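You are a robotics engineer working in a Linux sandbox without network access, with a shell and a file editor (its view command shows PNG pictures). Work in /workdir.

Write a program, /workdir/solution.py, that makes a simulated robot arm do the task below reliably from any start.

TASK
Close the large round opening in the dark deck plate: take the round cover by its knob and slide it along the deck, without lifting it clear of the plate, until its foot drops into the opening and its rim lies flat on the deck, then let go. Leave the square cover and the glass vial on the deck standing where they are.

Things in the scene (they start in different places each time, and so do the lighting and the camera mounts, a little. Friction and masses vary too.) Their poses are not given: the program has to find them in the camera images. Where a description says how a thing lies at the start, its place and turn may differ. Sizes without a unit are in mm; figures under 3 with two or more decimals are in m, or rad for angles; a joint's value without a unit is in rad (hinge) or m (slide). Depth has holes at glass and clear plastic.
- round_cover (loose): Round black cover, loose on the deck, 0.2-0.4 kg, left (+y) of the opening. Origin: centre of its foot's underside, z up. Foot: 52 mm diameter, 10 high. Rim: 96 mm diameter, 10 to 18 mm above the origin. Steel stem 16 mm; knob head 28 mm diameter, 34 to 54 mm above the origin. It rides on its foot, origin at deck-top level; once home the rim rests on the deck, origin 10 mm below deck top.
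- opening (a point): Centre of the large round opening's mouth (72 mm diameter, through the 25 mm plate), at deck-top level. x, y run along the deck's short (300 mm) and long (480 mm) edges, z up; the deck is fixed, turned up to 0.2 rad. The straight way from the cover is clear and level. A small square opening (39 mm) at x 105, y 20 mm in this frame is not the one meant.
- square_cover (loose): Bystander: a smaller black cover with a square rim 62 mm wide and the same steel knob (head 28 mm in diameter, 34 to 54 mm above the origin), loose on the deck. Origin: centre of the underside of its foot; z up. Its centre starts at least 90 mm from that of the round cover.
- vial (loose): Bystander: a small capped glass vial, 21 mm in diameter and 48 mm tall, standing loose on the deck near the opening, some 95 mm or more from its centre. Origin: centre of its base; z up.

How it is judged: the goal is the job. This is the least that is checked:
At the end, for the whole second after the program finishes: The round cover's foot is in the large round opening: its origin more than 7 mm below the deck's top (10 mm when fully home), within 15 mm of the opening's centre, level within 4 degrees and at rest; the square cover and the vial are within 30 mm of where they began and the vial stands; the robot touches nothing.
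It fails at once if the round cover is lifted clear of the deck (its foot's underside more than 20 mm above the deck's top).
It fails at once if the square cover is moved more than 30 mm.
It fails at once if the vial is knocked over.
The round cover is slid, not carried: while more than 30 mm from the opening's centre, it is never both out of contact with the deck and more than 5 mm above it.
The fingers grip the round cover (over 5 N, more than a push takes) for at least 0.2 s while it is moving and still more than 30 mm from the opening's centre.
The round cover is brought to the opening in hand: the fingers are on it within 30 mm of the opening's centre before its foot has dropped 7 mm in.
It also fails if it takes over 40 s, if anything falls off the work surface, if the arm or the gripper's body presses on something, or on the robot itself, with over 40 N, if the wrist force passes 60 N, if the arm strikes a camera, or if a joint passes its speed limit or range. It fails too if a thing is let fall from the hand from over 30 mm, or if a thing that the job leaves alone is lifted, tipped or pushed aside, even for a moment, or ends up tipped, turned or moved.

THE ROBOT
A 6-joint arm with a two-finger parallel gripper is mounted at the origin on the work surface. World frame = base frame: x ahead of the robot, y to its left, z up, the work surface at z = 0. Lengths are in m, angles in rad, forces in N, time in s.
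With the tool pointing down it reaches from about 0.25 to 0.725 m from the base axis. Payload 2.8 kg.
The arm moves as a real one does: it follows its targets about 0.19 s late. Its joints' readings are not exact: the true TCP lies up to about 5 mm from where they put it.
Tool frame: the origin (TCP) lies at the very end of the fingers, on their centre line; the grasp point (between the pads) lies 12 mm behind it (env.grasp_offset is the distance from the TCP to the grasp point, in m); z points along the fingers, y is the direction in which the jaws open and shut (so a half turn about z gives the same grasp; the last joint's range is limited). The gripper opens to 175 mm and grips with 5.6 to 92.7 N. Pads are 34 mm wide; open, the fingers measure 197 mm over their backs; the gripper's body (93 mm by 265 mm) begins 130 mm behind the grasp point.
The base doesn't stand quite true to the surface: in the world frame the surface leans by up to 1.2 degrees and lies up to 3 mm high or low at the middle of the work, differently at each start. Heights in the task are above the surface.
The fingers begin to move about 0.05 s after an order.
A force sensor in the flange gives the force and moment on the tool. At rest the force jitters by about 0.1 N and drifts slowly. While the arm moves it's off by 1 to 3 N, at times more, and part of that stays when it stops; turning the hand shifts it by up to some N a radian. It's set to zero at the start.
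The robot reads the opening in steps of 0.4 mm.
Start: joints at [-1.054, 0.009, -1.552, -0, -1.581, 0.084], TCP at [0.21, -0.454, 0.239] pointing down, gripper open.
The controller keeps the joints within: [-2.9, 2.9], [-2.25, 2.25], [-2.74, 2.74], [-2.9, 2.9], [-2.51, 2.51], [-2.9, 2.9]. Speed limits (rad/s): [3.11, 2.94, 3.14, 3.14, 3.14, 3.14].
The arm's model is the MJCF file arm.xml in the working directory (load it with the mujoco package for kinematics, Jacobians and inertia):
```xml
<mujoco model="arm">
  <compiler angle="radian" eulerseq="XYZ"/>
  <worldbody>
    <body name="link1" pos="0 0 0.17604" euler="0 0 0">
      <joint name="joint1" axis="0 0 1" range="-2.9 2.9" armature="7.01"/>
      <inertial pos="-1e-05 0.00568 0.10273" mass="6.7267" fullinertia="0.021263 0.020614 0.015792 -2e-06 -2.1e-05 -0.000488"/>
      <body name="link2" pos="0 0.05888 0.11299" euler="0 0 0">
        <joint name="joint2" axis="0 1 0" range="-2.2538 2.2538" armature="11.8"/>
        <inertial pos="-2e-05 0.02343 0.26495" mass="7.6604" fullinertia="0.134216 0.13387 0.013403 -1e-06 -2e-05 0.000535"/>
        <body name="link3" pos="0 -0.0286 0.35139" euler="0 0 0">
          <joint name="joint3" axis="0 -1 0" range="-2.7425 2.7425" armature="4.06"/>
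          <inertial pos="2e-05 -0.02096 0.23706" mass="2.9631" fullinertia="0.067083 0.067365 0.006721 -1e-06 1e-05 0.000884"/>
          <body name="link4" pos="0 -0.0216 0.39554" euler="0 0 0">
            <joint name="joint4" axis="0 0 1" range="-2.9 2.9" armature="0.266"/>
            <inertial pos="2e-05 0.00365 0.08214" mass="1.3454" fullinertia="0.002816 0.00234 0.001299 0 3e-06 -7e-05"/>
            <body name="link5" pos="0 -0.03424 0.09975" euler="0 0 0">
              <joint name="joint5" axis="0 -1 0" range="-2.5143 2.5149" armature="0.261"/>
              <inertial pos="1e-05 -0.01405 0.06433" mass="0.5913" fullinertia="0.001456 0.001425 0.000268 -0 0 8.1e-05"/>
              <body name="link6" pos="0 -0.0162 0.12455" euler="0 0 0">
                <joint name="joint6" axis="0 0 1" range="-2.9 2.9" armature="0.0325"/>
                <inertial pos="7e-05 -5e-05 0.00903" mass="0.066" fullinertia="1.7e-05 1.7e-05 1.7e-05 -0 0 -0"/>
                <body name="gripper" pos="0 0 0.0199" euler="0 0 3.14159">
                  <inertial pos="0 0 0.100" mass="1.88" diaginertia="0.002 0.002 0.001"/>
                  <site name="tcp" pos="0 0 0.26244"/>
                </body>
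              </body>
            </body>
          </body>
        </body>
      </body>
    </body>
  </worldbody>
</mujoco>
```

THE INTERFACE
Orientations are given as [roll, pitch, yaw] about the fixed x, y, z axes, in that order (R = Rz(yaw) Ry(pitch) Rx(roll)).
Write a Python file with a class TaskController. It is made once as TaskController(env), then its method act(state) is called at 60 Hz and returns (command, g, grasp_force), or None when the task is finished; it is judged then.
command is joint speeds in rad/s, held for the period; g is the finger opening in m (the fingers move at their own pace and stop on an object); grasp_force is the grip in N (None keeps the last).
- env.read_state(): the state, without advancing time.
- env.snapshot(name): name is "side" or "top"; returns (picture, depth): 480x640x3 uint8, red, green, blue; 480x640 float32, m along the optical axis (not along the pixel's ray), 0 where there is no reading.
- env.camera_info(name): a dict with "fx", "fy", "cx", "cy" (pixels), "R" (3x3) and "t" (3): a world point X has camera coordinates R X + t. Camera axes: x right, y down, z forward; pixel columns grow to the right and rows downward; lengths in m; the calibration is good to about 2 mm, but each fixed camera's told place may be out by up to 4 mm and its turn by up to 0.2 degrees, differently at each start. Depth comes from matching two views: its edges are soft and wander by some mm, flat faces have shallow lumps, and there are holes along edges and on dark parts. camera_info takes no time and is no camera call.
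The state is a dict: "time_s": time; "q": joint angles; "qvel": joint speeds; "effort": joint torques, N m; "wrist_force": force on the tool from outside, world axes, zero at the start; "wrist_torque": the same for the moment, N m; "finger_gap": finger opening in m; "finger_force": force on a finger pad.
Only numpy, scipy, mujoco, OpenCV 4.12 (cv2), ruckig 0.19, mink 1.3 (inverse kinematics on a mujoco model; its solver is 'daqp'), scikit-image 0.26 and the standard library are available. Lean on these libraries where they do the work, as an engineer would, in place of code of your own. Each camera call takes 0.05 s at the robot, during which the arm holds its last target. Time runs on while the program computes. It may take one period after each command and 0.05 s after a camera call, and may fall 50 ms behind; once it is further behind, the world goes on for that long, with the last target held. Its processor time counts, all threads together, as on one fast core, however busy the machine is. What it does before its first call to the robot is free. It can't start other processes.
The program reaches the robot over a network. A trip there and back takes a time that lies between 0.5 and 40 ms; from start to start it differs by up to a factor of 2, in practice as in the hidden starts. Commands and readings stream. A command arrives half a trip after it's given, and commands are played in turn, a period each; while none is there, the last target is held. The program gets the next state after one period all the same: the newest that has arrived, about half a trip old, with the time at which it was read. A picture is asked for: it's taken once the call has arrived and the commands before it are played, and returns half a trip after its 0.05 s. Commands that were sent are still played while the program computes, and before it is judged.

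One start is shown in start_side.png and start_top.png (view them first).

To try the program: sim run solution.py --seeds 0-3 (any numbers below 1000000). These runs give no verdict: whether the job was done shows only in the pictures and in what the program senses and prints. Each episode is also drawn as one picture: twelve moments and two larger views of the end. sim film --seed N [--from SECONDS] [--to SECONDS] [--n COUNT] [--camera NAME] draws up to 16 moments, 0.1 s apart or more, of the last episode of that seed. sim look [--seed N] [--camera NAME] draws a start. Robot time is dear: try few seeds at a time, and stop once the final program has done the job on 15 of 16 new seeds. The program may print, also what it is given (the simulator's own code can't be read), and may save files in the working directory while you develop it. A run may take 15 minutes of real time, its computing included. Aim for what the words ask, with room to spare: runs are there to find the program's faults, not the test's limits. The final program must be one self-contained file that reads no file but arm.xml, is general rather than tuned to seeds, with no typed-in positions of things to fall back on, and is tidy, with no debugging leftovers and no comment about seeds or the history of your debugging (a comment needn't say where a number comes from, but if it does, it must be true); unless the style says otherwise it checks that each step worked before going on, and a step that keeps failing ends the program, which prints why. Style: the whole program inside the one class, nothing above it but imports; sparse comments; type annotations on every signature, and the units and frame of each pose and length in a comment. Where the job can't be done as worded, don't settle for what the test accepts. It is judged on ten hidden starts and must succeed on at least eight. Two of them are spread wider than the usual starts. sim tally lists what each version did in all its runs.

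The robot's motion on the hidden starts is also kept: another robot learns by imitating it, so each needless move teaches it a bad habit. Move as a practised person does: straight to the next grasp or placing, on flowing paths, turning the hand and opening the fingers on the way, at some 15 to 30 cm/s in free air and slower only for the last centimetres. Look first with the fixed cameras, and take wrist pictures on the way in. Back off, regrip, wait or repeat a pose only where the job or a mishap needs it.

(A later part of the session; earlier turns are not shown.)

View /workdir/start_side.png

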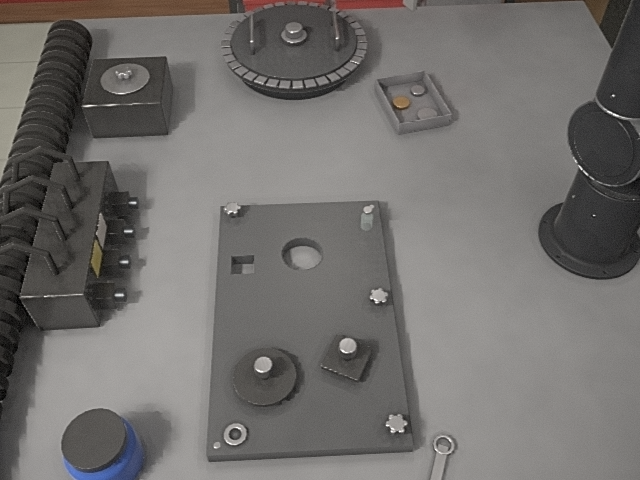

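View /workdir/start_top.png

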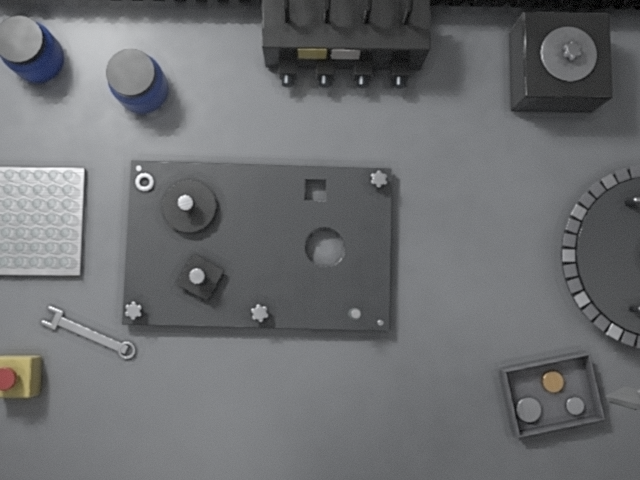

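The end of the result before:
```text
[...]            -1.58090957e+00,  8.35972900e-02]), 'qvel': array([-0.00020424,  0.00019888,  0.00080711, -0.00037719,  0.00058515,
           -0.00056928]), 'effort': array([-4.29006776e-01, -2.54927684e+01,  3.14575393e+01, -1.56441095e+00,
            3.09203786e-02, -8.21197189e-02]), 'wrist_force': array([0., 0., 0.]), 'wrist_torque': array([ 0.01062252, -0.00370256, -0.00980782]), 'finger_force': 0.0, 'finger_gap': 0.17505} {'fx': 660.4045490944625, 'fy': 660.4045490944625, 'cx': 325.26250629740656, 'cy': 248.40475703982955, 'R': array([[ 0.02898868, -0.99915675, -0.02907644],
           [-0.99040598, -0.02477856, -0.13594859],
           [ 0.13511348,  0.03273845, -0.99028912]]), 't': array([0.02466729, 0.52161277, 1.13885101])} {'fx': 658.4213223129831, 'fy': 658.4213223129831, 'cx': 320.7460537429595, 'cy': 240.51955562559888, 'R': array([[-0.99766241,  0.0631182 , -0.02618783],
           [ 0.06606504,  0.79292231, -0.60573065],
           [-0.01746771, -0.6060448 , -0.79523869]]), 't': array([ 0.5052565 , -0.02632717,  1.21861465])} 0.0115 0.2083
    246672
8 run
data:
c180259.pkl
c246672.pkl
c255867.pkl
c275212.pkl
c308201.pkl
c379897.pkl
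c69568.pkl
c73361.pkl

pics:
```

```bash
cd /workdir; for p in 0:180259 1:379897 2:73361 3:308201 4:275212 5:255867 6:69568 7:246672; do mv data/c${p#*:}.pkl data/s${p%:*}.pkl; done
cat > viz.py <<'E'
import numpy as np, pickle, cv2
def cloud(d,i):
    v,u=np.mgrid[:480,:640]
    P=np.stack([(u-i['cx'])/i['fx']*d,(v-i['cy'])/i['fy']*d,d],-1)
    return (P-i['t'])@i['R']
for cam in('top','side'):
  rows=[]
  for s in range(8):
    D=pickle.load(open(f'data/s{s}.pkl','rb'))
    im,d=D[cam][0]; W=cloud(d,D[cam+'_i'])
    h=cv2.applyColorMap(np.clip((W[...,2]+.01)/.1*255,0,255).astype('u1'),cv2.COLORMAP_TURBO); h[d==0]=0
    sl=np.s_[110:390,70:470] if cam=='top' else np.s_[170:480,120:520]
    rows.append(np.hstack([im[...,::-1][sl],h[sl]]))
  cv2.imwrite(f'v_{cam}.png',np.hstack([np.vstack(rows[:4]),np.vstack(rows[4:])]))
E
python viz.py
```

View /workdir/v_top.png

View /workdir/v_side.png

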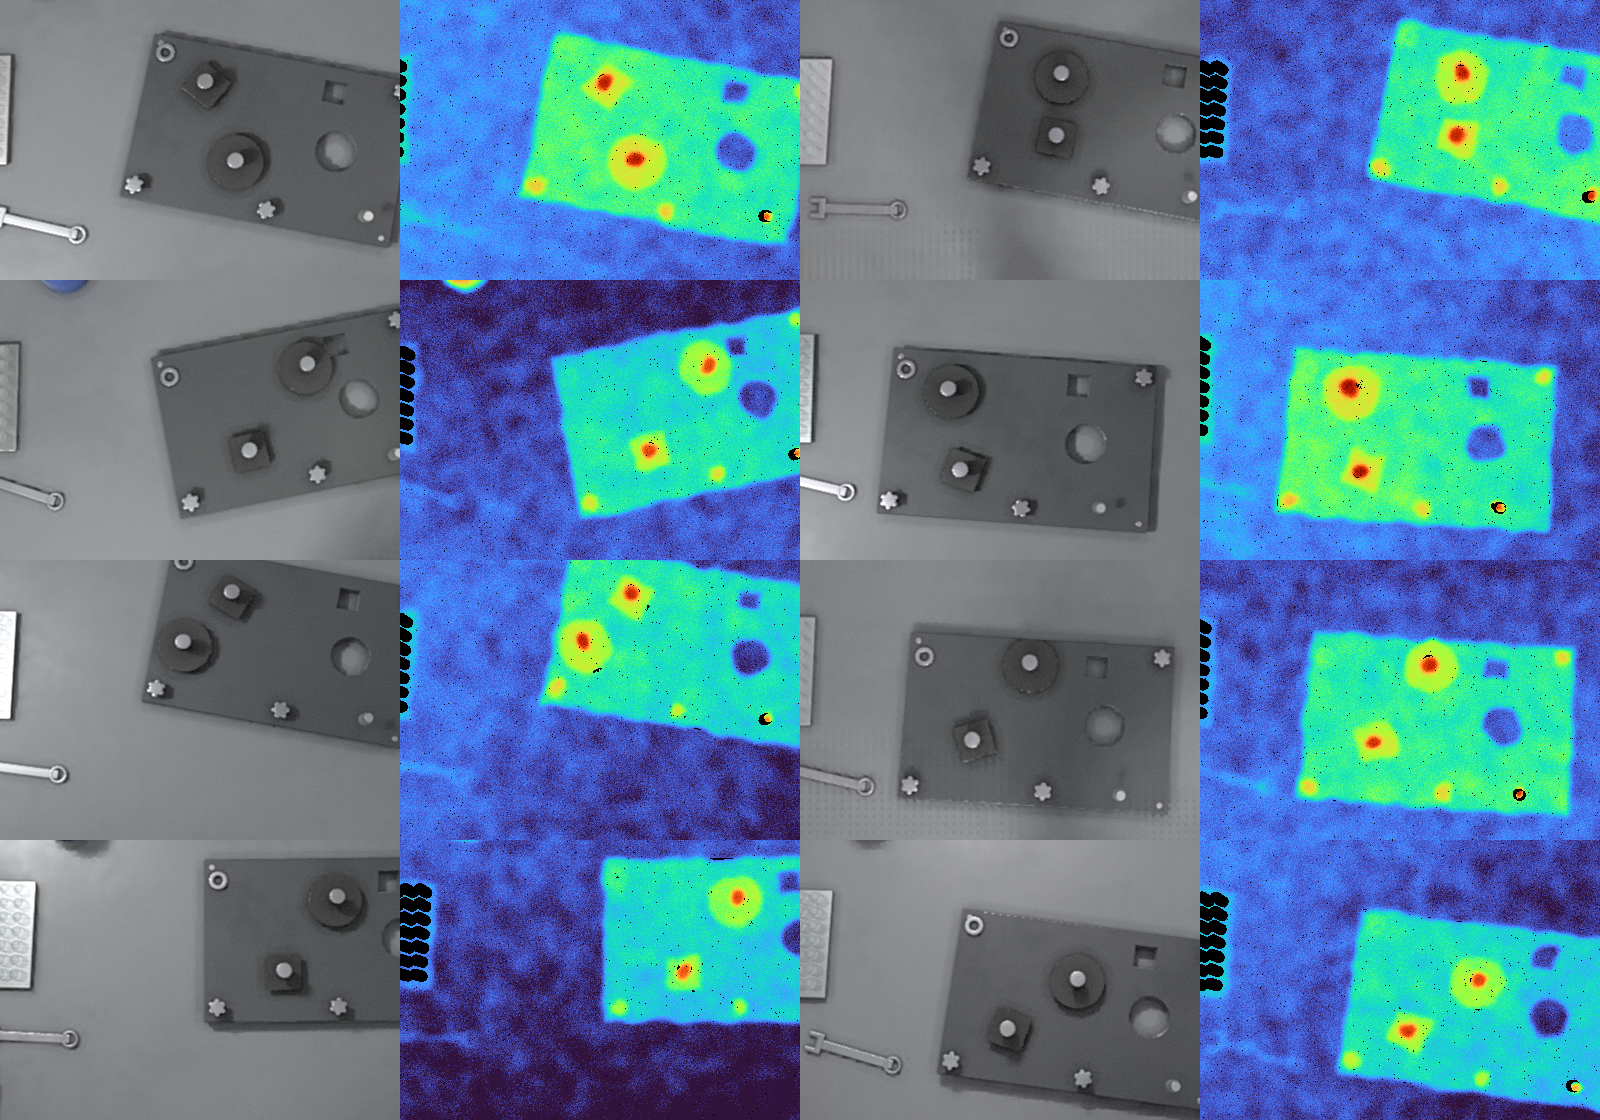

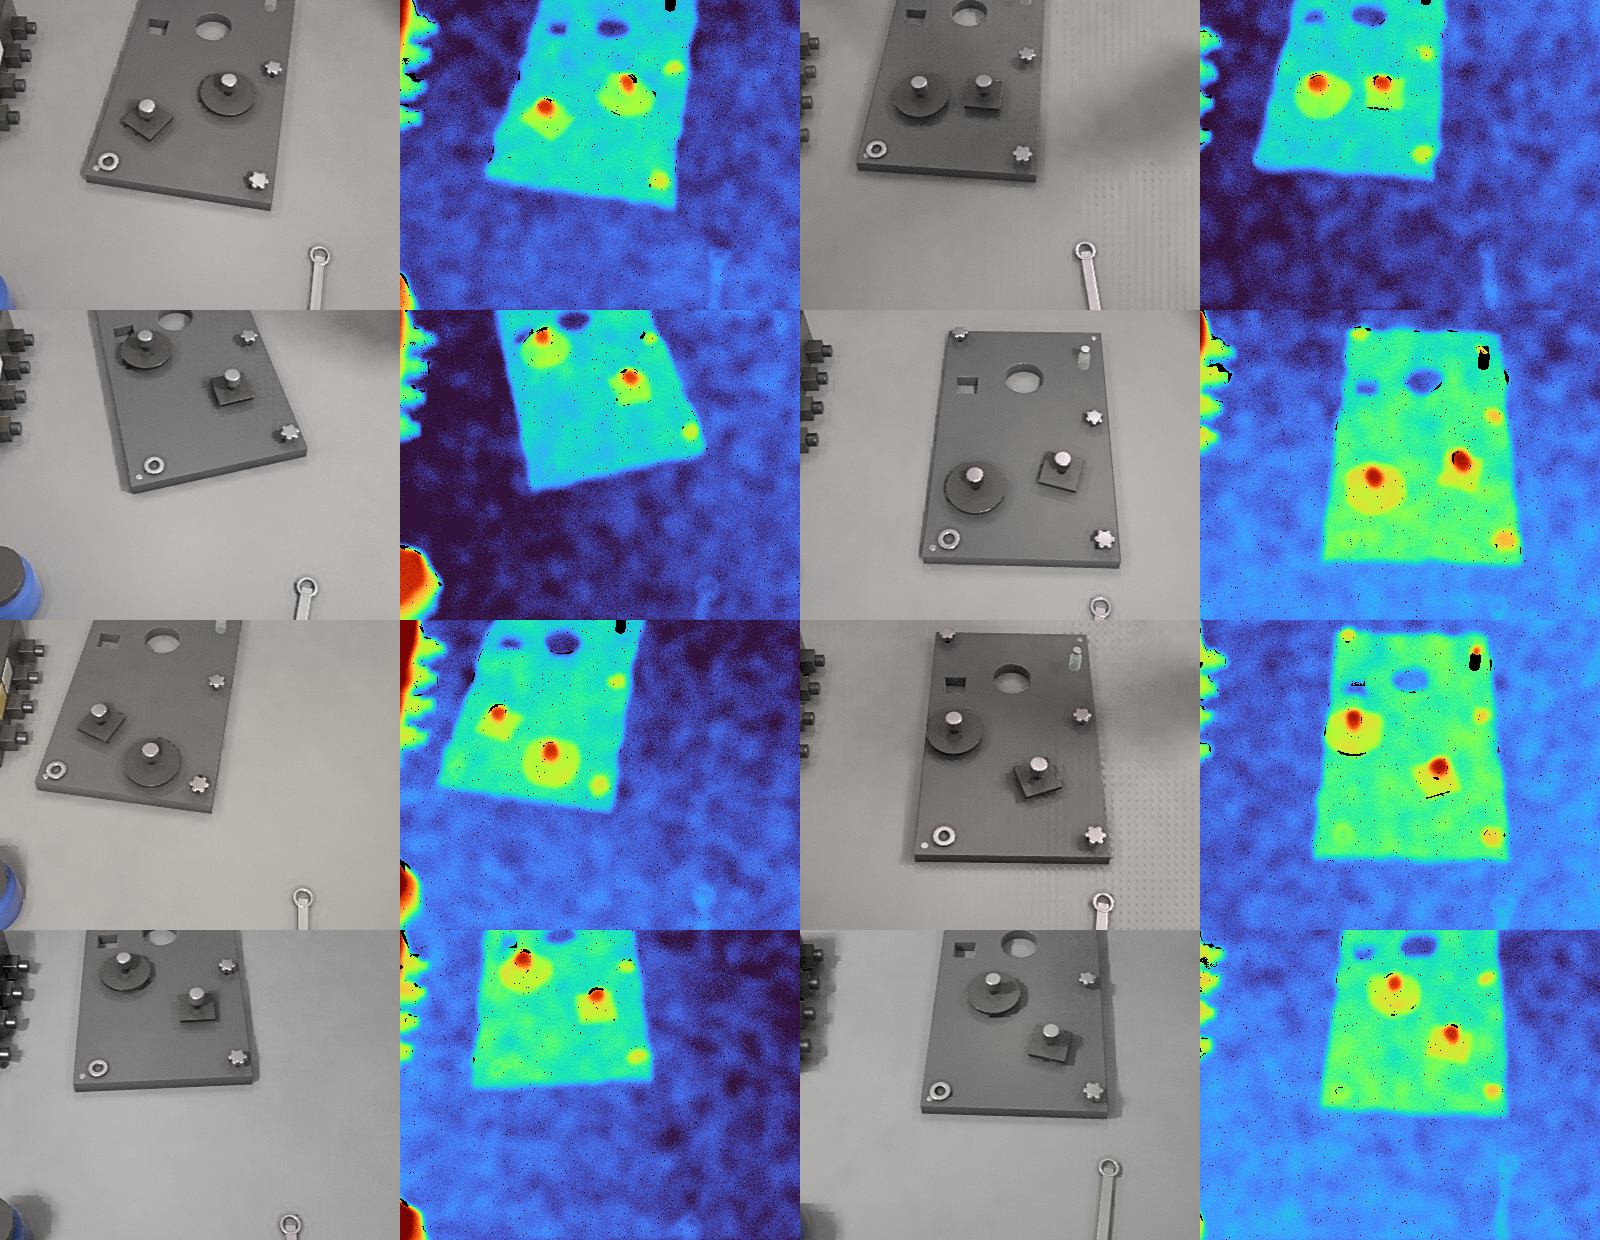

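```bash
cd /workdir; cat > an.py <<'E'
import numpy as np, pickle, cv2
from scipy import ndimage as ni
def cloud(d,i):
    v,u=np.mgrid[:480,:640]
    P=np.stack([(u-i['cx'])/i['fx']*d,(v-i['cy'])/i['fy']*d,d],-1)
    return (P-i['t'])@i['R']
def fit(P):
    A=np.c_[P[:,0]-.52,P[:,1],np.ones(len(P))]; m=np.abs(P[:,2]-np.median(P[:,2]))<.012
    for t in(.008,.006,.005,.004,.004):
        c=np.linalg.lstsq(A[m],P[m,2],rcond=None)[0]; r=P[:,2]-A@c; m=abs(r)<t
    return c,r[m].std()
for s in range(8):
  D=pickle.load(open(f'data/s{s}.pkl','rb'))
  for cam in('top','side'):
    im,d=D[cam][0]; W=cloud(d,D[cam+'_i'])
    ok=(d>0)&(W[...,0]>.2)&(W[...,0]<.8)&(abs(W[...,1])<.45)
    c,sd=fit(W[ok]); h=W[...,2]-(c[0]*(W[...,0]-.52)+c[1]*W[...,1]+c[2])
    L,n=ni.label(ni.binary_opening(ok&(abs(h-.025)<.008),iterations=2)); m=L==np.argmax(np.bincount(L[L>0]))
    c2,sd2=fit(W[m]); d2=D[cam][1][1]; b=m&(d2>0)
    print(s,cam,np.round(c*1e3,1),round(sd*1e3,1),np.round(c2*1e3,1),round(sd2*1e3,1),W[m].mean(0).round(3),'frame diff',(d-d2)[b].std().round(4), ni.gaussian_filter(np.where(b,d-d2,0),3)[b].std().round(4), (-D[cam+'_i']['t']@D[cam+'_i']['R']).round(3))
D=pickle.load(open(f'data/s4.pkl','rb'))
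cv2.imwrite('z.png',np.vstack([cv2.resize(D['top'][0][0][120:330,230:550,::-1],None,fx=4,fy=4,interpolation=cv2.INTER_CUBIC),cv2.resize(D['side'][0][0][150:330,130:450,::-1],None,fx=4,fy=4,interpolation=cv2.INTER_CUBIC)]))
E
python an.py
```

View /workdir/z.png

```text
0 top [-1.8 12.1  3.1] 2.0 [ 0.3 12.8 28.1] 2.0 [ 0.525 -0.009  0.028] frame diff 0.0036 0.0014 [0.391 0.005 1.196]
0 side [-4.5 12.4 -4.2] 2.0 [-1.5 12.9 20.3] 2.0 [0.526 0.023 0.021] frame diff 0.0041 0.0019 [0.554 0.738 0.945]
1 top [-18.5   1.8  -2.9] 2.1 [-22.5   4.4  22. ] 2.0 [ 0.532 -0.038  0.022] frame diff 0.0037 0.0014 [0.396 0.029 1.218]
1 side [-19.2  -1.7  -5. ] 2.0 [-19.1  -4.2  20.3] 2.0 [ 0.536 -0.01   0.02 ] frame diff 0.0042 0.002 [0.569 0.764 0.947]
2 top [ 7.3 13.3 -2.1] 2.1 [ 7.2 15.  22.9] 2.1 [ 0.625 -0.049  0.023] frame diff 0.0038 0.0014 [0.381 0.029 1.218]
2 side [ 8.7 15.  -2.6] 2.0 [ 5.1 14.5 23.1] 2.0 [ 0.635 -0.011  0.023] frame diff 0.0043 0.0021 [0.546 0.752 0.979]
3 top [20.4  2.7 -5.8] 2.1 [23.6  2.8 18.7] 2.0 [ 0.578 -0.099  0.02 ] frame diff 0.0037 0.0013 [0.375 0.022 1.216]
3 side [17.7  1.7 -0.4] 2.0 [20.1  3.2 24.9] 2.1 [ 0.584 -0.055  0.026] frame diff 0.0042 0.0019 [0.515 0.765 0.936]
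4 top [-13.4  -5.3   3.6] 2.1 [-13.7  -5.6  28.1] 2.0 [ 0.557 -0.072  0.028] frame diff 0.0037 0.0013 [0.391 0.02  1.225]
4 side [-14.7  -2.3  -3.5] 2.0 [-11.    0.5  21.7] 2.0 [ 0.573 -0.034  0.021] frame diff 0.0044 0.0021 [0.581 0.74  0.963]
5 top [-1.4 17.4  1.9] 2.1 [-1.1 18.6 26.6] 2.0 [0.474 0.08  0.028] frame diff 0.0036 0.0012 [0.385 0.02  1.207]
5 side [-0.9 18.6  2. ] 2.0 [ 2.8 16.1 27.6] 2.0 [0.484 0.121 0.029] frame diff 0.0037 0.0017 [0.538 0.743 0.964]
6 top [-13.8   0.1   1.3] 2.1 [-11.4   0.3  26.2] 2.0 [0.48  0.045 0.027] frame diff 0.0036 0.0012 [0.43  0.01  1.212]
6 side [-14.1   3.    4. ] 2.0 [-9.7  3.8 28.9] 2.0 [0.49  0.093 0.03 ] frame diff 0.0039 0.0019 [0.569 0.744 0.95 ]
7 top [10.8 15.3 -4.2] 2.1 [ 9.8 14.  20.8] 2.0 [ 0.468 -0.012  0.02 ] frame diff 0.0036 0.0013 [0.362 0.    1.199]
7 side [ 8.5 15.   2.9] 2.0 [12.2 15.7 27.6] 2.0 [0.48  0.031 0.028] frame diff 0.004 0.002 [0.527 0.728 0.966]
```

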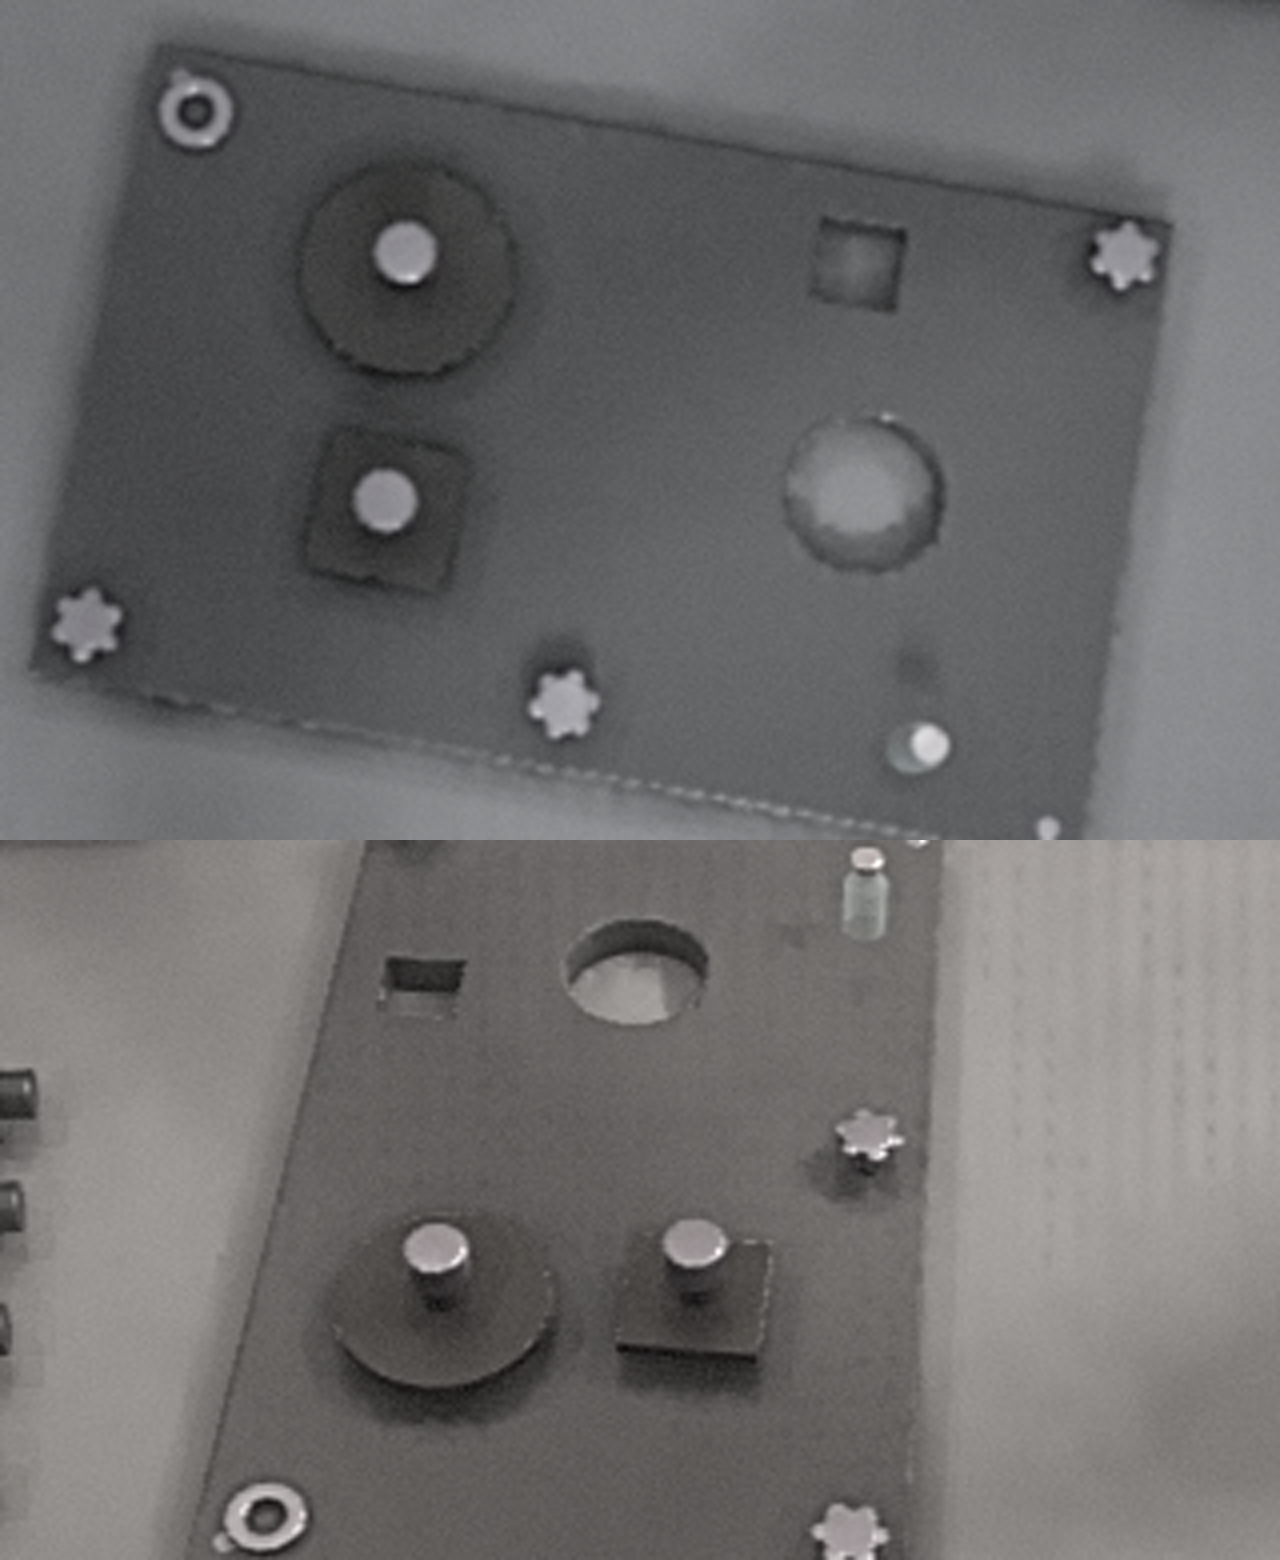

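```bash
cd /workdir; cat > solution.py <<'E'
from collections.abc import Generator
from typing import Any

import cv2
import mink
import mujoco
import numpy as np
from ruckig import InputParameter, Ruckig, Trajectory
from scipy.interpolate import BPoly
from scipy.spatial.transform import Rotation


class TaskController:
    """Slides the round cover into the round opening of the deck.

    Units are m, rad, N and s. Points and poses are in the world (base) frame.
    A "level" is a height above the deck's top; a plane (a, b, c) is z = a x + b y + c.
    """

    Command = tuple[np.ndarray, float, float]  # joint speeds, finger opening, grip force
    View = dict[str, Any]

    DT = 1 / 60

    # Sizes of the parts, m.
    DECK_THICKNESS = 0.025
    OPENING_RADIUS = 0.036
    FOOT_HEIGHT = 0.010
    RIM_RADIUS = 0.048
    RIM_LEVEL = 0.018
    KNOB_RADIUS = 0.014
    KNOB_LEVEL = 0.054

    # Searched part of the work surface (world x, y) and its map's cell size, m.
    MAP_X = (0.20, 0.86)
    MAP_Y = (-0.50, 0.50)
    CELL = 0.002

    def __init__(self, env: Any) -> None:
        self.env = env

    # ---- Perception ----

    @staticmethod
    def on_plane(plane: np.ndarray, xy: np.ndarray, level: float = 0.0) -> np.ndarray:
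        """World points that lie `level` along the plane's normal from its points at world xy."""
        z = xy @ plane[:2] + plane[2]
        return np.concatenate([xy, z[..., None]], axis=-1) + level * np.array([-plane[0], -plane[1], 1.0])

    @staticmethod
    def fit_plane(points: np.ndarray) -> np.ndarray:
        """The nearly level plane on which most of the world points lie."""
        basis = np.column_stack([points[:, :2], np.ones(len(points))])
        counts, edges = np.histogram(points[:, 2], bins=np.arange(-0.04, 0.06, 0.005))
        plane = np.array([0.0, 0.0, edges[counts.argmax()] + 0.0025])
        for band in (0.012, 0.008, 0.006, 0.005, 0.005):
            near = np.abs(points[:, 2] - basis @ plane) < band
            plane = np.linalg.lstsq(basis[near], points[near, 2], rcond=None)[0]
        return plane

    def take_view(self, name: str) -> View:
        """A picture with the deck plane as this camera sees it and the level of each pixel."""
        picture, depth = self.env.snapshot(name)
        view = dict(self.env.camera_info(name))
        rows, cols = np.indices(depth.shape, dtype=np.float32)
        rays = np.dstack([(cols - view["cx"]) / view["fx"], (rows - view["cy"]) / view["fy"], np.ones_like(rows)])
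        cloud = (rays * depth[..., None] - view["t"]) @ view["R"]
        points = cloud[::4, ::4][depth[::4, ::4] > 0]
        inside = (points[:, 0] > self.MAP_X[0]) & (points[:, 0] < self.MAP_X[1])
        inside &= (points[:, 1] > self.MAP_Y[0]) & (points[:, 1] < self.MAP_Y[1])
        plane = self.fit_plane(points[inside]) + [0.0, 0.0, self.DECK_THICKNESS]
        levels = cloud @ [-plane[0], -plane[1], 1.0] - plane[2]
        view["plane"] = plane
        view["levels"] = np.where(depth > 0, levels, np.nan).astype(np.float32)
        view["grey"] = np.log1p(cv2.cvtColor(picture, cv2.COLOR_RGB2GRAY).astype(np.float32))
        return view

    def sample(self, view: View, layer: str, xy: np.ndarray, level: float) -> np.ndarray:
        """An image layer read at a 2-D array of world xy places, all at one level."""
        seen = self.on_plane(view["plane"], xy, level) @ view["R"].T + view["t"]
        cols = view["fx"] * seen[..., 0] / seen[..., 2] + view["cx"]
        rows = view["fy"] * seen[..., 1] / seen[..., 2] + view["cy"]
        return cv2.remap(view[layer], cols.astype(np.float32), rows.astype(np.float32),
                         cv2.INTER_LINEAR, borderMode=cv2.BORDER_REPLICATE)

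    def ring_share(self, mask: np.ndarray, inner: float, outer: float) -> np.ndarray:
        """For each map cell, the share of the ring round it (radii in m) that the mask fills."""
        span = np.arange(-round(outer / self.CELL), round(outer / self.CELL) + 1) * self.CELL
        radius = np.hypot(*np.meshgrid(span, span))
        ring = ((radius >= inner) & (radius <= outer)).astype(np.float32)
        return cv2.filter2D(mask.astype(np.float32), -1, ring / ring.sum(), borderType=cv2.BORDER_CONSTANT)

    def detect(self, view: View) -> tuple[np.ndarray, np.ndarray] | None:
        """Rough world xy of the round cover and of the opening, from their shapes in depth."""
        grid = np.dstack(np.meshgrid(np.arange(*self.MAP_X, self.CELL), np.arange(*self.MAP_Y, self.CELL)))
        at_deck = self.sample(view, "levels", grid, 0.0)
        at_rim = self.sample(view, "levels", grid, self.RIM_LEVEL)
        at_knob = self.sample(view, "levels", grid, self.KNOB_LEVEL)

        flat = cv2.medianBlur((np.abs(at_deck) < 0.008).astype(np.uint8), 5)
        outlines, _ = cv2.findContours(flat, cv2.RETR_EXTERNAL, cv2.CHAIN_APPROX_SIMPLE)
        if not outlines:
            return None
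        deck = cv2.fillConvexPoly(np.zeros_like(flat), cv2.convexHull(max(outlines, key=cv2.contourArea)), 1)

        cover = deck * self.ring_share(np.abs(at_rim - self.RIM_LEVEL) < 0.009, 0.028, self.RIM_RADIUS)
        cover *= self.ring_share(np.abs(at_knob - self.KNOB_LEVEL) < 0.02, 0.0, self.KNOB_RADIUS) > 0.3
        opening = deck * self.ring_share(at_deck < -0.008, 0.0, self.OPENING_RADIUS)
        opening *= self.ring_share(at_deck > -0.008, self.OPENING_RADIUS, self.RIM_RADIUS)
        self.dbg = (cover, opening, grid)
        if cover.max() < 0.65 or opening.max() < 0.45:
            return None
        return grid.reshape(-1, 2)[cover.argmax()], grid.reshape(-1, 2)[opening.argmax()]

    def fit_circles(self, view: View, guess: np.ndarray, circles: list[tuple[float, float]]) -> np.ndarray:
        """World xy, near the guess, at which coaxial circles (radius, level) best follow picture edges."""
        angles = np.linspace(0, 2 * np.pi, 48, endpoint=False)
        spokes = np.column_stack([np.cos(angles), np.sin(angles)])
        for reach, step in ((0.014, 0.001), (0.001, 0.00025)):
            span = np.arange(-reach, reach + step / 2, step)
            centres = guess + np.dstack(np.meshgrid(span, span)).reshape(-1, 1, 2)
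            score = np.zeros(len(centres))
            for radius, level in circles:
                inner, outer = (self.sample(view, "grey", centres + (radius + side) * spokes, level)
                                for side in (-0.0012, 0.0012))
                score += np.sqrt(np.abs(outer - inner)).mean(axis=1)
            guess = centres[score.argmax(), 0]
        return guess
E
cat > pt.py <<'E'
import numpy as np, pickle, cv2, time, glob
from solution import TaskController as T
class Env:
    def __init__(s,D,k): s.D=D; s.k=k
    def snapshot(s,n): return s.D[n][s.k]
    def camera_info(s,n): return s.D[n+'_i']
tiles=[]
for s in range(8):
  D=pickle.load(open(f'data/s{s}.pkl','rb'))
  for k in (0,1):
    c=T(Env(D,k)); t=time.process_time()
    V=[c.take_view(n) for n in('top','side')]
    g=c.detect(V[0]); cov,op,grid=c.dbg
    far=np.linalg.norm(grid-g[0],axis=-1)>.05; faro=np.linalg.norm(grid-g[1],axis=-1)>.05
    o=[];row=[]
    for v in V:
        kn=c.fit_circles(v,g[0],[(.014,.054),(.048,.018)]); h=c.fit_circles(v,g[1],[(.036,0)]); o.append((kn,h))
    t=time.process_time()-t
    for v,(kn,h) in zip(V,o):
        for p,r,l in((kn,.014,.054),(kn,.048,.018),(h,.036,0)):
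            sp=np.arange(-.06,.06,.0006); im=np.expm1(c.sample(v,'grey',p+np.dstack(np.meshgrid(sp,sp)),l))
            im=cv2.cvtColor(np.clip(im*1.4,0,255).astype('u1'),cv2.COLOR_GRAY2BGR)
            for a in np.arange(0,6.28,.3): cv2.circle(im,(round(100+r/.0006*np.cos(a)),round(100+r/.0006*np.sin(a))),1,(0,0,255),-1)
            row.append(im)
    if k==0: tiles.append(np.hstack(row))
    f=lambda x:np.round(x*1e3,1)
    gs=c.detect(V[1])
    print(s,'t%.2f'%t,'sc %.2f/%.2f %.2f/%.2f'%(cov.max(),cov[far].max(),op.max(),op[faro].max()),'side %.2f %.2f'%(c.dbg[0].max(),c.dbg[1].max()),f(o[0][0]),'coarse err',f(g[0]-o[0][0]),f(g[1]-o[0][1]),'cam diff',f(o[0][0]-o[1][0]),'delta',f(o[0][1]-o[0][0]),'dd',f(o[0][1]-o[0][0]-o[1][1]+o[1][0]))
cv2.imwrite('z.png',np.vstack(tiles))
E
OMP_NUM_THREADS=1 python pt.py
```

View /workdir/z.png

```text
0 t0.11 sc 0.95/0.36 0.84/0.47 side 0.71 0.77 [483.5  49.8] coarse err [ 0.5 -1.7] [-1.2 -1.3] cam diff [5.3 3.5] delta [  19.7 -176.5] dd [-0.3  0.7]
0 t0.09 sc 0.95/0.37 0.87/0.41 side 0.73 0.76 [483.5  49.5] coarse err [ 0.5 -1.5] [-1.2 -1.5] cam diff [5.5 3. ] delta [  19.7 -176. ] dd [-0.5  1.5]
1 t0.09 sc 0.95/0.34 0.84/0.31 side 0.79 0.83 [615.3 -65.2] coarse err [0.8 1.3] [1.  1.3] cam diff [-2.5  9.2] delta [-56.3 -96. ] dd [-1.   1.5]
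1 t0.09 sc 0.91/0.31 0.84/0.36 side 0.78 0.70 [615.3 -64.7] coarse err [-1.2  0.8] [1.2 2.8] cam diff [-2.2  9.5] delta [-56.5 -98. ] dd [-1.  -0.7]
2 t0.09 sc 0.91/0.37 0.83/0.31 side 0.91 0.69 [621.5 146. ] coarse err [ 0.5 -2. ] [-0.8 -0.5] cam diff [-1.7 -4. ] delta [ -10.8 -303.5] dd [-0.8 -2. ]
2 t0.09 sc 0.94/0.39 0.82/0.31 side 0.91 0.77 [621.5 145.8] coarse err [0.5 0.3] [-1.  -0.3] cam diff [-1.5 -4.2] delta [ -10.5 -303.5] dd [-0.7 -1.8]
3 t0.09 sc 0.93/0.33 0.79/0.46 side 0.82 0.81 [650.8 -98.5] coarse err [-2.8 -1.5] [0.5 0. ] cam diff [ 2.  -4.2] delta [ -63.3 -123.5] dd [-1.5 -0.7]
3 t0.09 sc 0.91/0.36 0.82/0.42 side 0.83 0.81 [650.8 -98.5] coarse err [-0.8 -3.5] [-1.2 -2.2] cam diff [ 2.  -4.2] delta [ -63.5 -123.3] dd [-0.2 -0.3]
4 t0.09 sc 0.92/0.36 0.84/0.47 side 0.82 0.82 [640.5  24.8] coarse err [-0.5 -0.7] [-1.8  2. ] cam diff [-3.8 -0.3] delta [ -98.8 -210.8] dd [-1.7  0.8]
4 t0.09 sc 0.88/0.37 0.80/0.44 side 0.81 0.85 [640.5  24.8] coarse err [-2.5  1.3] [0.2 2. ] cam diff [-3.8 -0.5] delta [ -98.8 -210.8] dd [-2.   1.2]
5 t0.09 sc 0.96/0.31 0.87/0.44 side 0.89 0.81 [564.  202.8] coarse err [ 0.  -2.7] [0.2 0.5] cam diff [-1.8 -3.8] delta [ -94.2 -237.3] dd [-0.2  0.5]
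5 t0.09 sc 0.94/0.33 0.89/0.38 side 0.88 0.87 [564.  203.3] coarse err [ 0.  -3.2] [0.2 0.5] cam diff [-2.  -3.3] delta [ -94.2 -237.8] dd [0. 0.]
6 t0.09 sc 0.88/0.40 0.83/0.39 side 0.86 0.83 [587.8  59. ] coarse err [-1.8 -1. ] [-0.5  5.5] cam diff [-2.5 -4.5] delta [-105.3 -134.5] dd [ 1. -2.]
6 t0.09 sc 0.93/0.36 0.85/0.43 side 0.85 0.79 [587.3  59. ] coarse err [-1.2 -1. ] [-0.8  3.8] cam diff [-2.5 -4.7] delta [-104.5 -134.8] dd [ 1.5 -2.2]
7 t0.09 sc 0.91/0.36 0.89/0.48 side 0.79 0.84 [516.8   0.8] coarse err [-2.8 -0.7] [-2.  2.] cam diff [-2.5 -4. ] delta [ -56.8 -130.8] dd [-0.3 -0.8]
7 t0.09 sc 0.91/0.36 0.84/0.52 side 0.78 0.81 [5.168e+02 5.000e-01] coarse err [-0.8 -0.5] [-1.8  1.8] cam diff [-2.5 -4.5] delta [ -57.  -130.3] dd [-0.5 -0.3]
```

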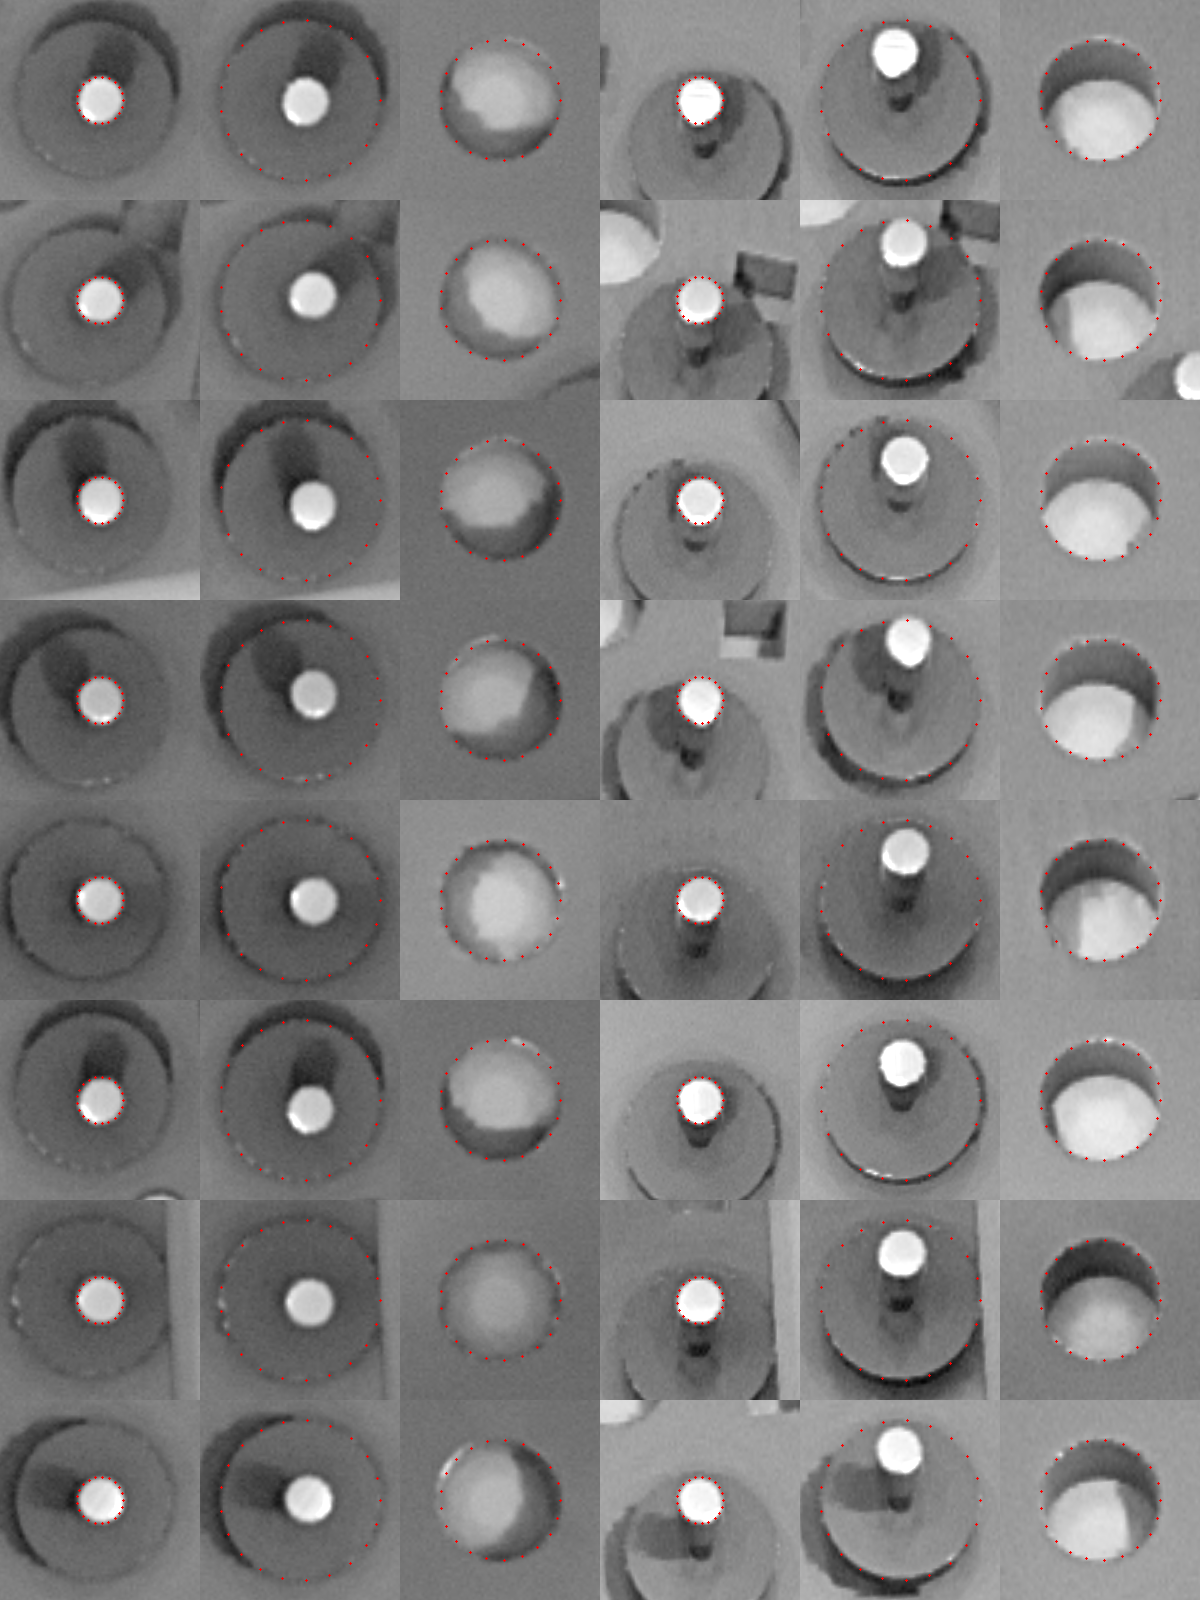

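```bash
cd /workdir; python - <<'E'
s=open('solution.py').read()
s=s.replace("        self.dbg = (cover, opening, grid)\n","").replace("opening.max() < 0.45","opening.max() < 0.55").replace("cover.max() < 0.65","cover.max() < 0.6")
s=s.replace('''    def __init__(self, env: Any) -> None:
        self.env = env
''','''    TIP_LEVEL = 0.030  # level of the fingertips when the pads are on the knob's head, m
    OPEN_GAP = 0.066  # m
    GRIP_FORCE = 40.0  # N
    PRESS_FORCE = 6.0  # N with which the cover is kept on the deck
    ADMITTANCE = 0.0001  # m/s along the deck's normal per N of force error

    def __init__(self, env: Any) -> None:
        self.env = env
        model = mujoco.MjModel.from_xml_path("arm.xml")
        self.target = mink.Configuration(model)
        self.measured = mink.Configuration(model)
        self.tcp_task = mink.FrameTask("tcp", "site", position_cost=1.0, orientation_cost=1.0)
        self.limits = [mink.ConfigurationLimit(model),
                       mink.VelocityLimit(model, {model.joint(i).name: 2.2 for i in range(model.njnt)})]
        self.state: dict[str, Any] = {}
        self.gap = self.OPEN_GAP
        self.force_zero = np.zeros(3)
        self.normal = np.array([0.0, 0.0, 1.0])
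        self.steps = self.run()

    def act(self, state: dict[str, Any]) -> Command | None:
        self.state = state
        return next(self.steps, None)

    def run(self):
        self.target.update(self.state["q"])
        cover, opening, plane = self.locate()
        print(cover, opening, plane)
        self.normal = np.array([-plane[0], -plane[1], 1.0]); self.normal /= np.linalg.norm(self.normal)
        start, turn0 = self.tcp(self.target)
        way = (opening - cover) / np.linalg.norm(opening - cover)
        jaw = way * np.sign(way @ turn0.apply([0, 1, 0]))
        turn = Rotation.align_vectors([-self.normal, jaw], [[0, 0, 1], [0, 1, 0]], weights=[np.inf, 1])[0]
        goal = cover + self.TIP_LEVEL * self.normal
        self.ph = 1
        yield from self.sweep([start, goal + 0.20 * self.normal, goal + 0.10 * self.normal, goal], turn, 0.30)
        self.ph = 2
        for _ in range(30): yield self.servo(goal, turn)
        self.force_zero = self.state["wrist_force"].copy()
        self.gap = 0.0
        self.ph = 3
        for _ in range(50): yield self.servo(goal, turn)
        self.ph = 4
        dz = 0.0
        for _ in range(90):
            dz += self.ADMITTANCE * (self.support() - self.PRESS_FORCE) * self.DT
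            yield self.servo(goal + dz * self.normal, turn)
        self.ph = 5
        for d in self.profile(np.linalg.norm(opening - cover), 0.12, 0.3):
            dz += self.ADMITTANCE * (self.support() - self.PRESS_FORCE) * self.DT
            p = goal + d * way
            yield self.servo(p + dz * self.normal, turn)
        self.ph = 6
        for _ in range(30): yield self.servo(p + dz * self.normal, turn)
        self.ph = 7
        for _ in range(200):
            dz -= 0.006 * self.DT
            if self.support() > 6: break
            yield self.servo(p + dz * self.normal, turn)
        self.ph = 8
        for _ in range(30): yield self.servo(p + dz * self.normal, turn)
        self.gap = self.OPEN_GAP
        self.ph = 9
        for _ in range(30): yield self.servo(p + dz * self.normal, turn)
        self.ph = 10
        yield from self.sweep([p + dz * self.normal, p + 0.08 * self.normal], turn, 0.2)

    # ---- Motion ----

    @staticmethod
    def tcp(arm: mink.Configuration) -> tuple[np.ndarray, Rotation]:
        """World position and orientation of the TCP."""
        pose = arm.get_transform_frame_to_world("tcp", "site")
        return pose.translation(), Rotation.from_matrix(pose.rotation().as_matrix())

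    def support(self) -> float:
        """Force, N, with which the deck pushes the hand along its normal."""
        return float((self.state["wrist_force"] - self.force_zero) @ self.normal)

    def servo(self, position: np.ndarray, turn: Rotation) -> Command:
        """The command that takes the TCP's target to a world pose in one period."""
        self.tcp_task.set_target(mink.SE3.from_rotation_and_translation(mink.SO3.from_matrix(turn.as_matrix()), position))
        speeds = mink.solve_ik(self.target, [self.tcp_task], self.DT, "daqp", damping=1e-6, limits=self.limits)
        self.target.integrate_inplace(speeds, self.DT)
        return speeds, self.gap, self.GRIP_FORCE

    def profile(self, length: float, speed: float, acceleration: float) -> np.ndarray:
        """Distance covered, m, at each period of a jerk-limited move from rest to rest."""
        move, trajectory = InputParameter(1), Trajectory(1)
        move.target_position = [length]
        move.max_velocity, move.max_acceleration, move.max_jerk = [speed], [acceleration], [5 * acceleration]
        Ruckig(1).calculate(move, trajectory)
        times = np.arange(self.DT, trajectory.duration + self.DT, self.DT)
        return np.array([trajectory.at_time(min(t, trajectory.duration))[0][0] for t in times])

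    def sweep(self, controls: list[np.ndarray], turn: Rotation, speed: float) -> Generator[Command, None, None]:
        """Follows the Bezier curve of the world control points, turning the hand on the way."""
        curve = BPoly(np.array(controls)[:, None], [0, 1])
        knots = np.linspace(0, 1, 200)
        arc = np.concatenate([[0], np.linalg.norm(np.diff(curve(knots), axis=0), axis=1).cumsum()])
        first = self.tcp(self.target)[1]
        rotvec = (turn * first.inv()).as_rotvec()
        for distance in self.profile(arc[-1], speed, 0.5):
            share = min(1.0, distance / (0.85 * arc[-1]))
            eased = share * share * (3 - 2 * share)
            yield self.servo(curve(np.interp(distance, arc, knots)), Rotation.from_rotvec(eased * rotvec) * first)
''')
s+='''
    def locate(self):
        found = []
        for name in ("top", "side"):
            view = self.take_view(name)
            rough = self.detect(view)
            if rough is not None:
                cover = self.fit_circles(view, rough[0], [(self.KNOB_RADIUS, self.KNOB_LEVEL), (self.RIM_RADIUS, self.RIM_LEVEL)])
                opening = self.fit_circles(view, rough[1], [(self.OPENING_RADIUS, 0.0)])
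                found.append([self.on_plane(view["plane"], cover), self.on_plane(view["plane"], opening), view["plane"]])
        return np.mean(found, axis=0)
'''
open('solution.py','w').write(s)
E
cat > wrap.txt <<'E'

_Base = TaskController
class TaskController(_Base):
    def act(self, st):
        import pickle
        if not hasattr(self,'log'): self.log=[]; self.ph=0
        r=_Base.act(self,st)
        self.measured.update(st['q'])
        fr=[];g=self.steps
        while g is not None and hasattr(g,'gi_code'): fr.append(g.gi_code.co_name); g=g.gi_yieldfrom
        self.log.append(dict(st,ph='/'.join(fr[1:])+str(self.ph),tp=self.tcp(self.target)[0].copy(),mp=self.tcp(self.measured)[0].copy(),tq=self.target.q.copy(),sup=self.support(),n=self.normal))
        if r is None:
            k=int(abs(self.env.camera_info('top')['t'][0])*1e7)
            D={n:[self.env.snapshot(n)] for n in('top','side')}; D.update({n+'_i':self.env.camera_info(n) for n in('top','side')})
            pickle.dump((self.log,D),open(f'data/log{k}.pkl','wb')); print('log',k)
        return r
E
cat > pl.py <<'E'
import sys,pickle,numpy as np,cv2
def panel(t,ys,title,ph,W=800,H=190):
    im=np.full((H,W,3),255,'u1'); lo=min(y.min() for y in ys); hi=max(y.max() for y in ys)+1e-9
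    X=lambda t_:((t_-t[0])/(t[-1]-t[0])*(W-60)+50).astype(int); Y=lambda y:(H-15-(y-lo)/(hi-lo)*(H-30)).astype(int)
    for v in np.linspace(lo,hi,5): cv2.line(im,(50,int(Y(v))),(W,int(Y(v))),(225,)*3); cv2.putText(im,'%.1f'%v,(0,int(Y(v))+4),0,.4,(0,0,0))
    for s in np.arange(np.ceil(t[0]),t[-1]): cv2.putText(im,'%d'%s,(int(X(s)),H-2),0,.4,(0,0,0))
    for i in range(1,len(t)):
        if ph[i]!=ph[i-1]: cv2.line(im,(int(X(t[i])),0),(int(X(t[i])),H-12),(190,)*3)
    for y,c in zip(ys,[(0,0,220),(0,150,0),(220,0,0),(0,0,0)]): cv2.polylines(im,[np.c_[X(t),Y(y)]],False,c,1,cv2.LINE_AA)
    cv2.putText(im,title,(55,12),0,.45,(0,0,0)); return im
cols=[]
for k in sys.argv[1:]:
    L,_=pickle.load(open(f'data/log{k}.pkl','rb')); A=lambda n:np.array([l[n] for l in L])
    t=A('time_s'); n=L[-1]['n']; tp=A('tp'); mp=A('mp'); ph=A('ph'); i0=np.argmax(A('finger_gap')<.04); z0=mp[i0]@n
    m=t>t[i0]-1.2; c=lambda z:np.clip((z@n-z0)*1e3,-15,5)[m]
    sp=lambda p:np.r_[0,np.linalg.norm(np.diff(p,axis=0),axis=1)*6e4]
    cols.append(np.vstack([panel(t,[sp(tp),sp(mp)],'speed cmd/meas '+k,ph),panel(t[m],[c(tp),c(mp)],'level cmd/meas',ph[m]),panel(t[m],list(A('wrist_force')[m].T)+[A('sup')[m]],'F xyz, support',ph[m]),panel(t[m],list(A('wrist_torque')[m].T*10),'T*10',ph[m]),panel(t[m],[A('finger_gap')[m]*1e3,A('finger_force')[m]],'gap, ff',ph[m])]))
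cv2.imwrite('p.png',np.hstack(cols))
E
cat solution.py wrap.txt > dev.py; sim run dev.py --seeds 0-1
```

```text
seed 0: ran (14.26 s, 0.16 s of it while the program computed)
  peaks (forces smoothed over 0.04 s; joint_speed as a share of its limit): {'wrist_N': 17.95, 'joint_speed': 0.24}
  printed:
    [0.48075   0.048     0.0252524] [ 0.50075    -0.12875     0.02310168] [-0.00297234  0.01183081  0.02610902]
    log 180259
seed 1: ran (13.77 s, 0.15 s of it while the program computed)
  peaks (forces smoothed over 0.04 s; joint_speed as a share of its limit): {'wrist_N': 22.64, 'joint_speed': 0.2}
  printed:
    [ 0.6165     -0.069875    0.01927348] [ 0.5605     -0.166625    0.02030163] [-0.01866973  0.00019275  0.03078882]
    log 379897
seed 0 drawn, picture: /workdir/pics/film_10_0.png
seed 1 drawn, picture: /workdir/pics/film_10_1.png
2 run
```

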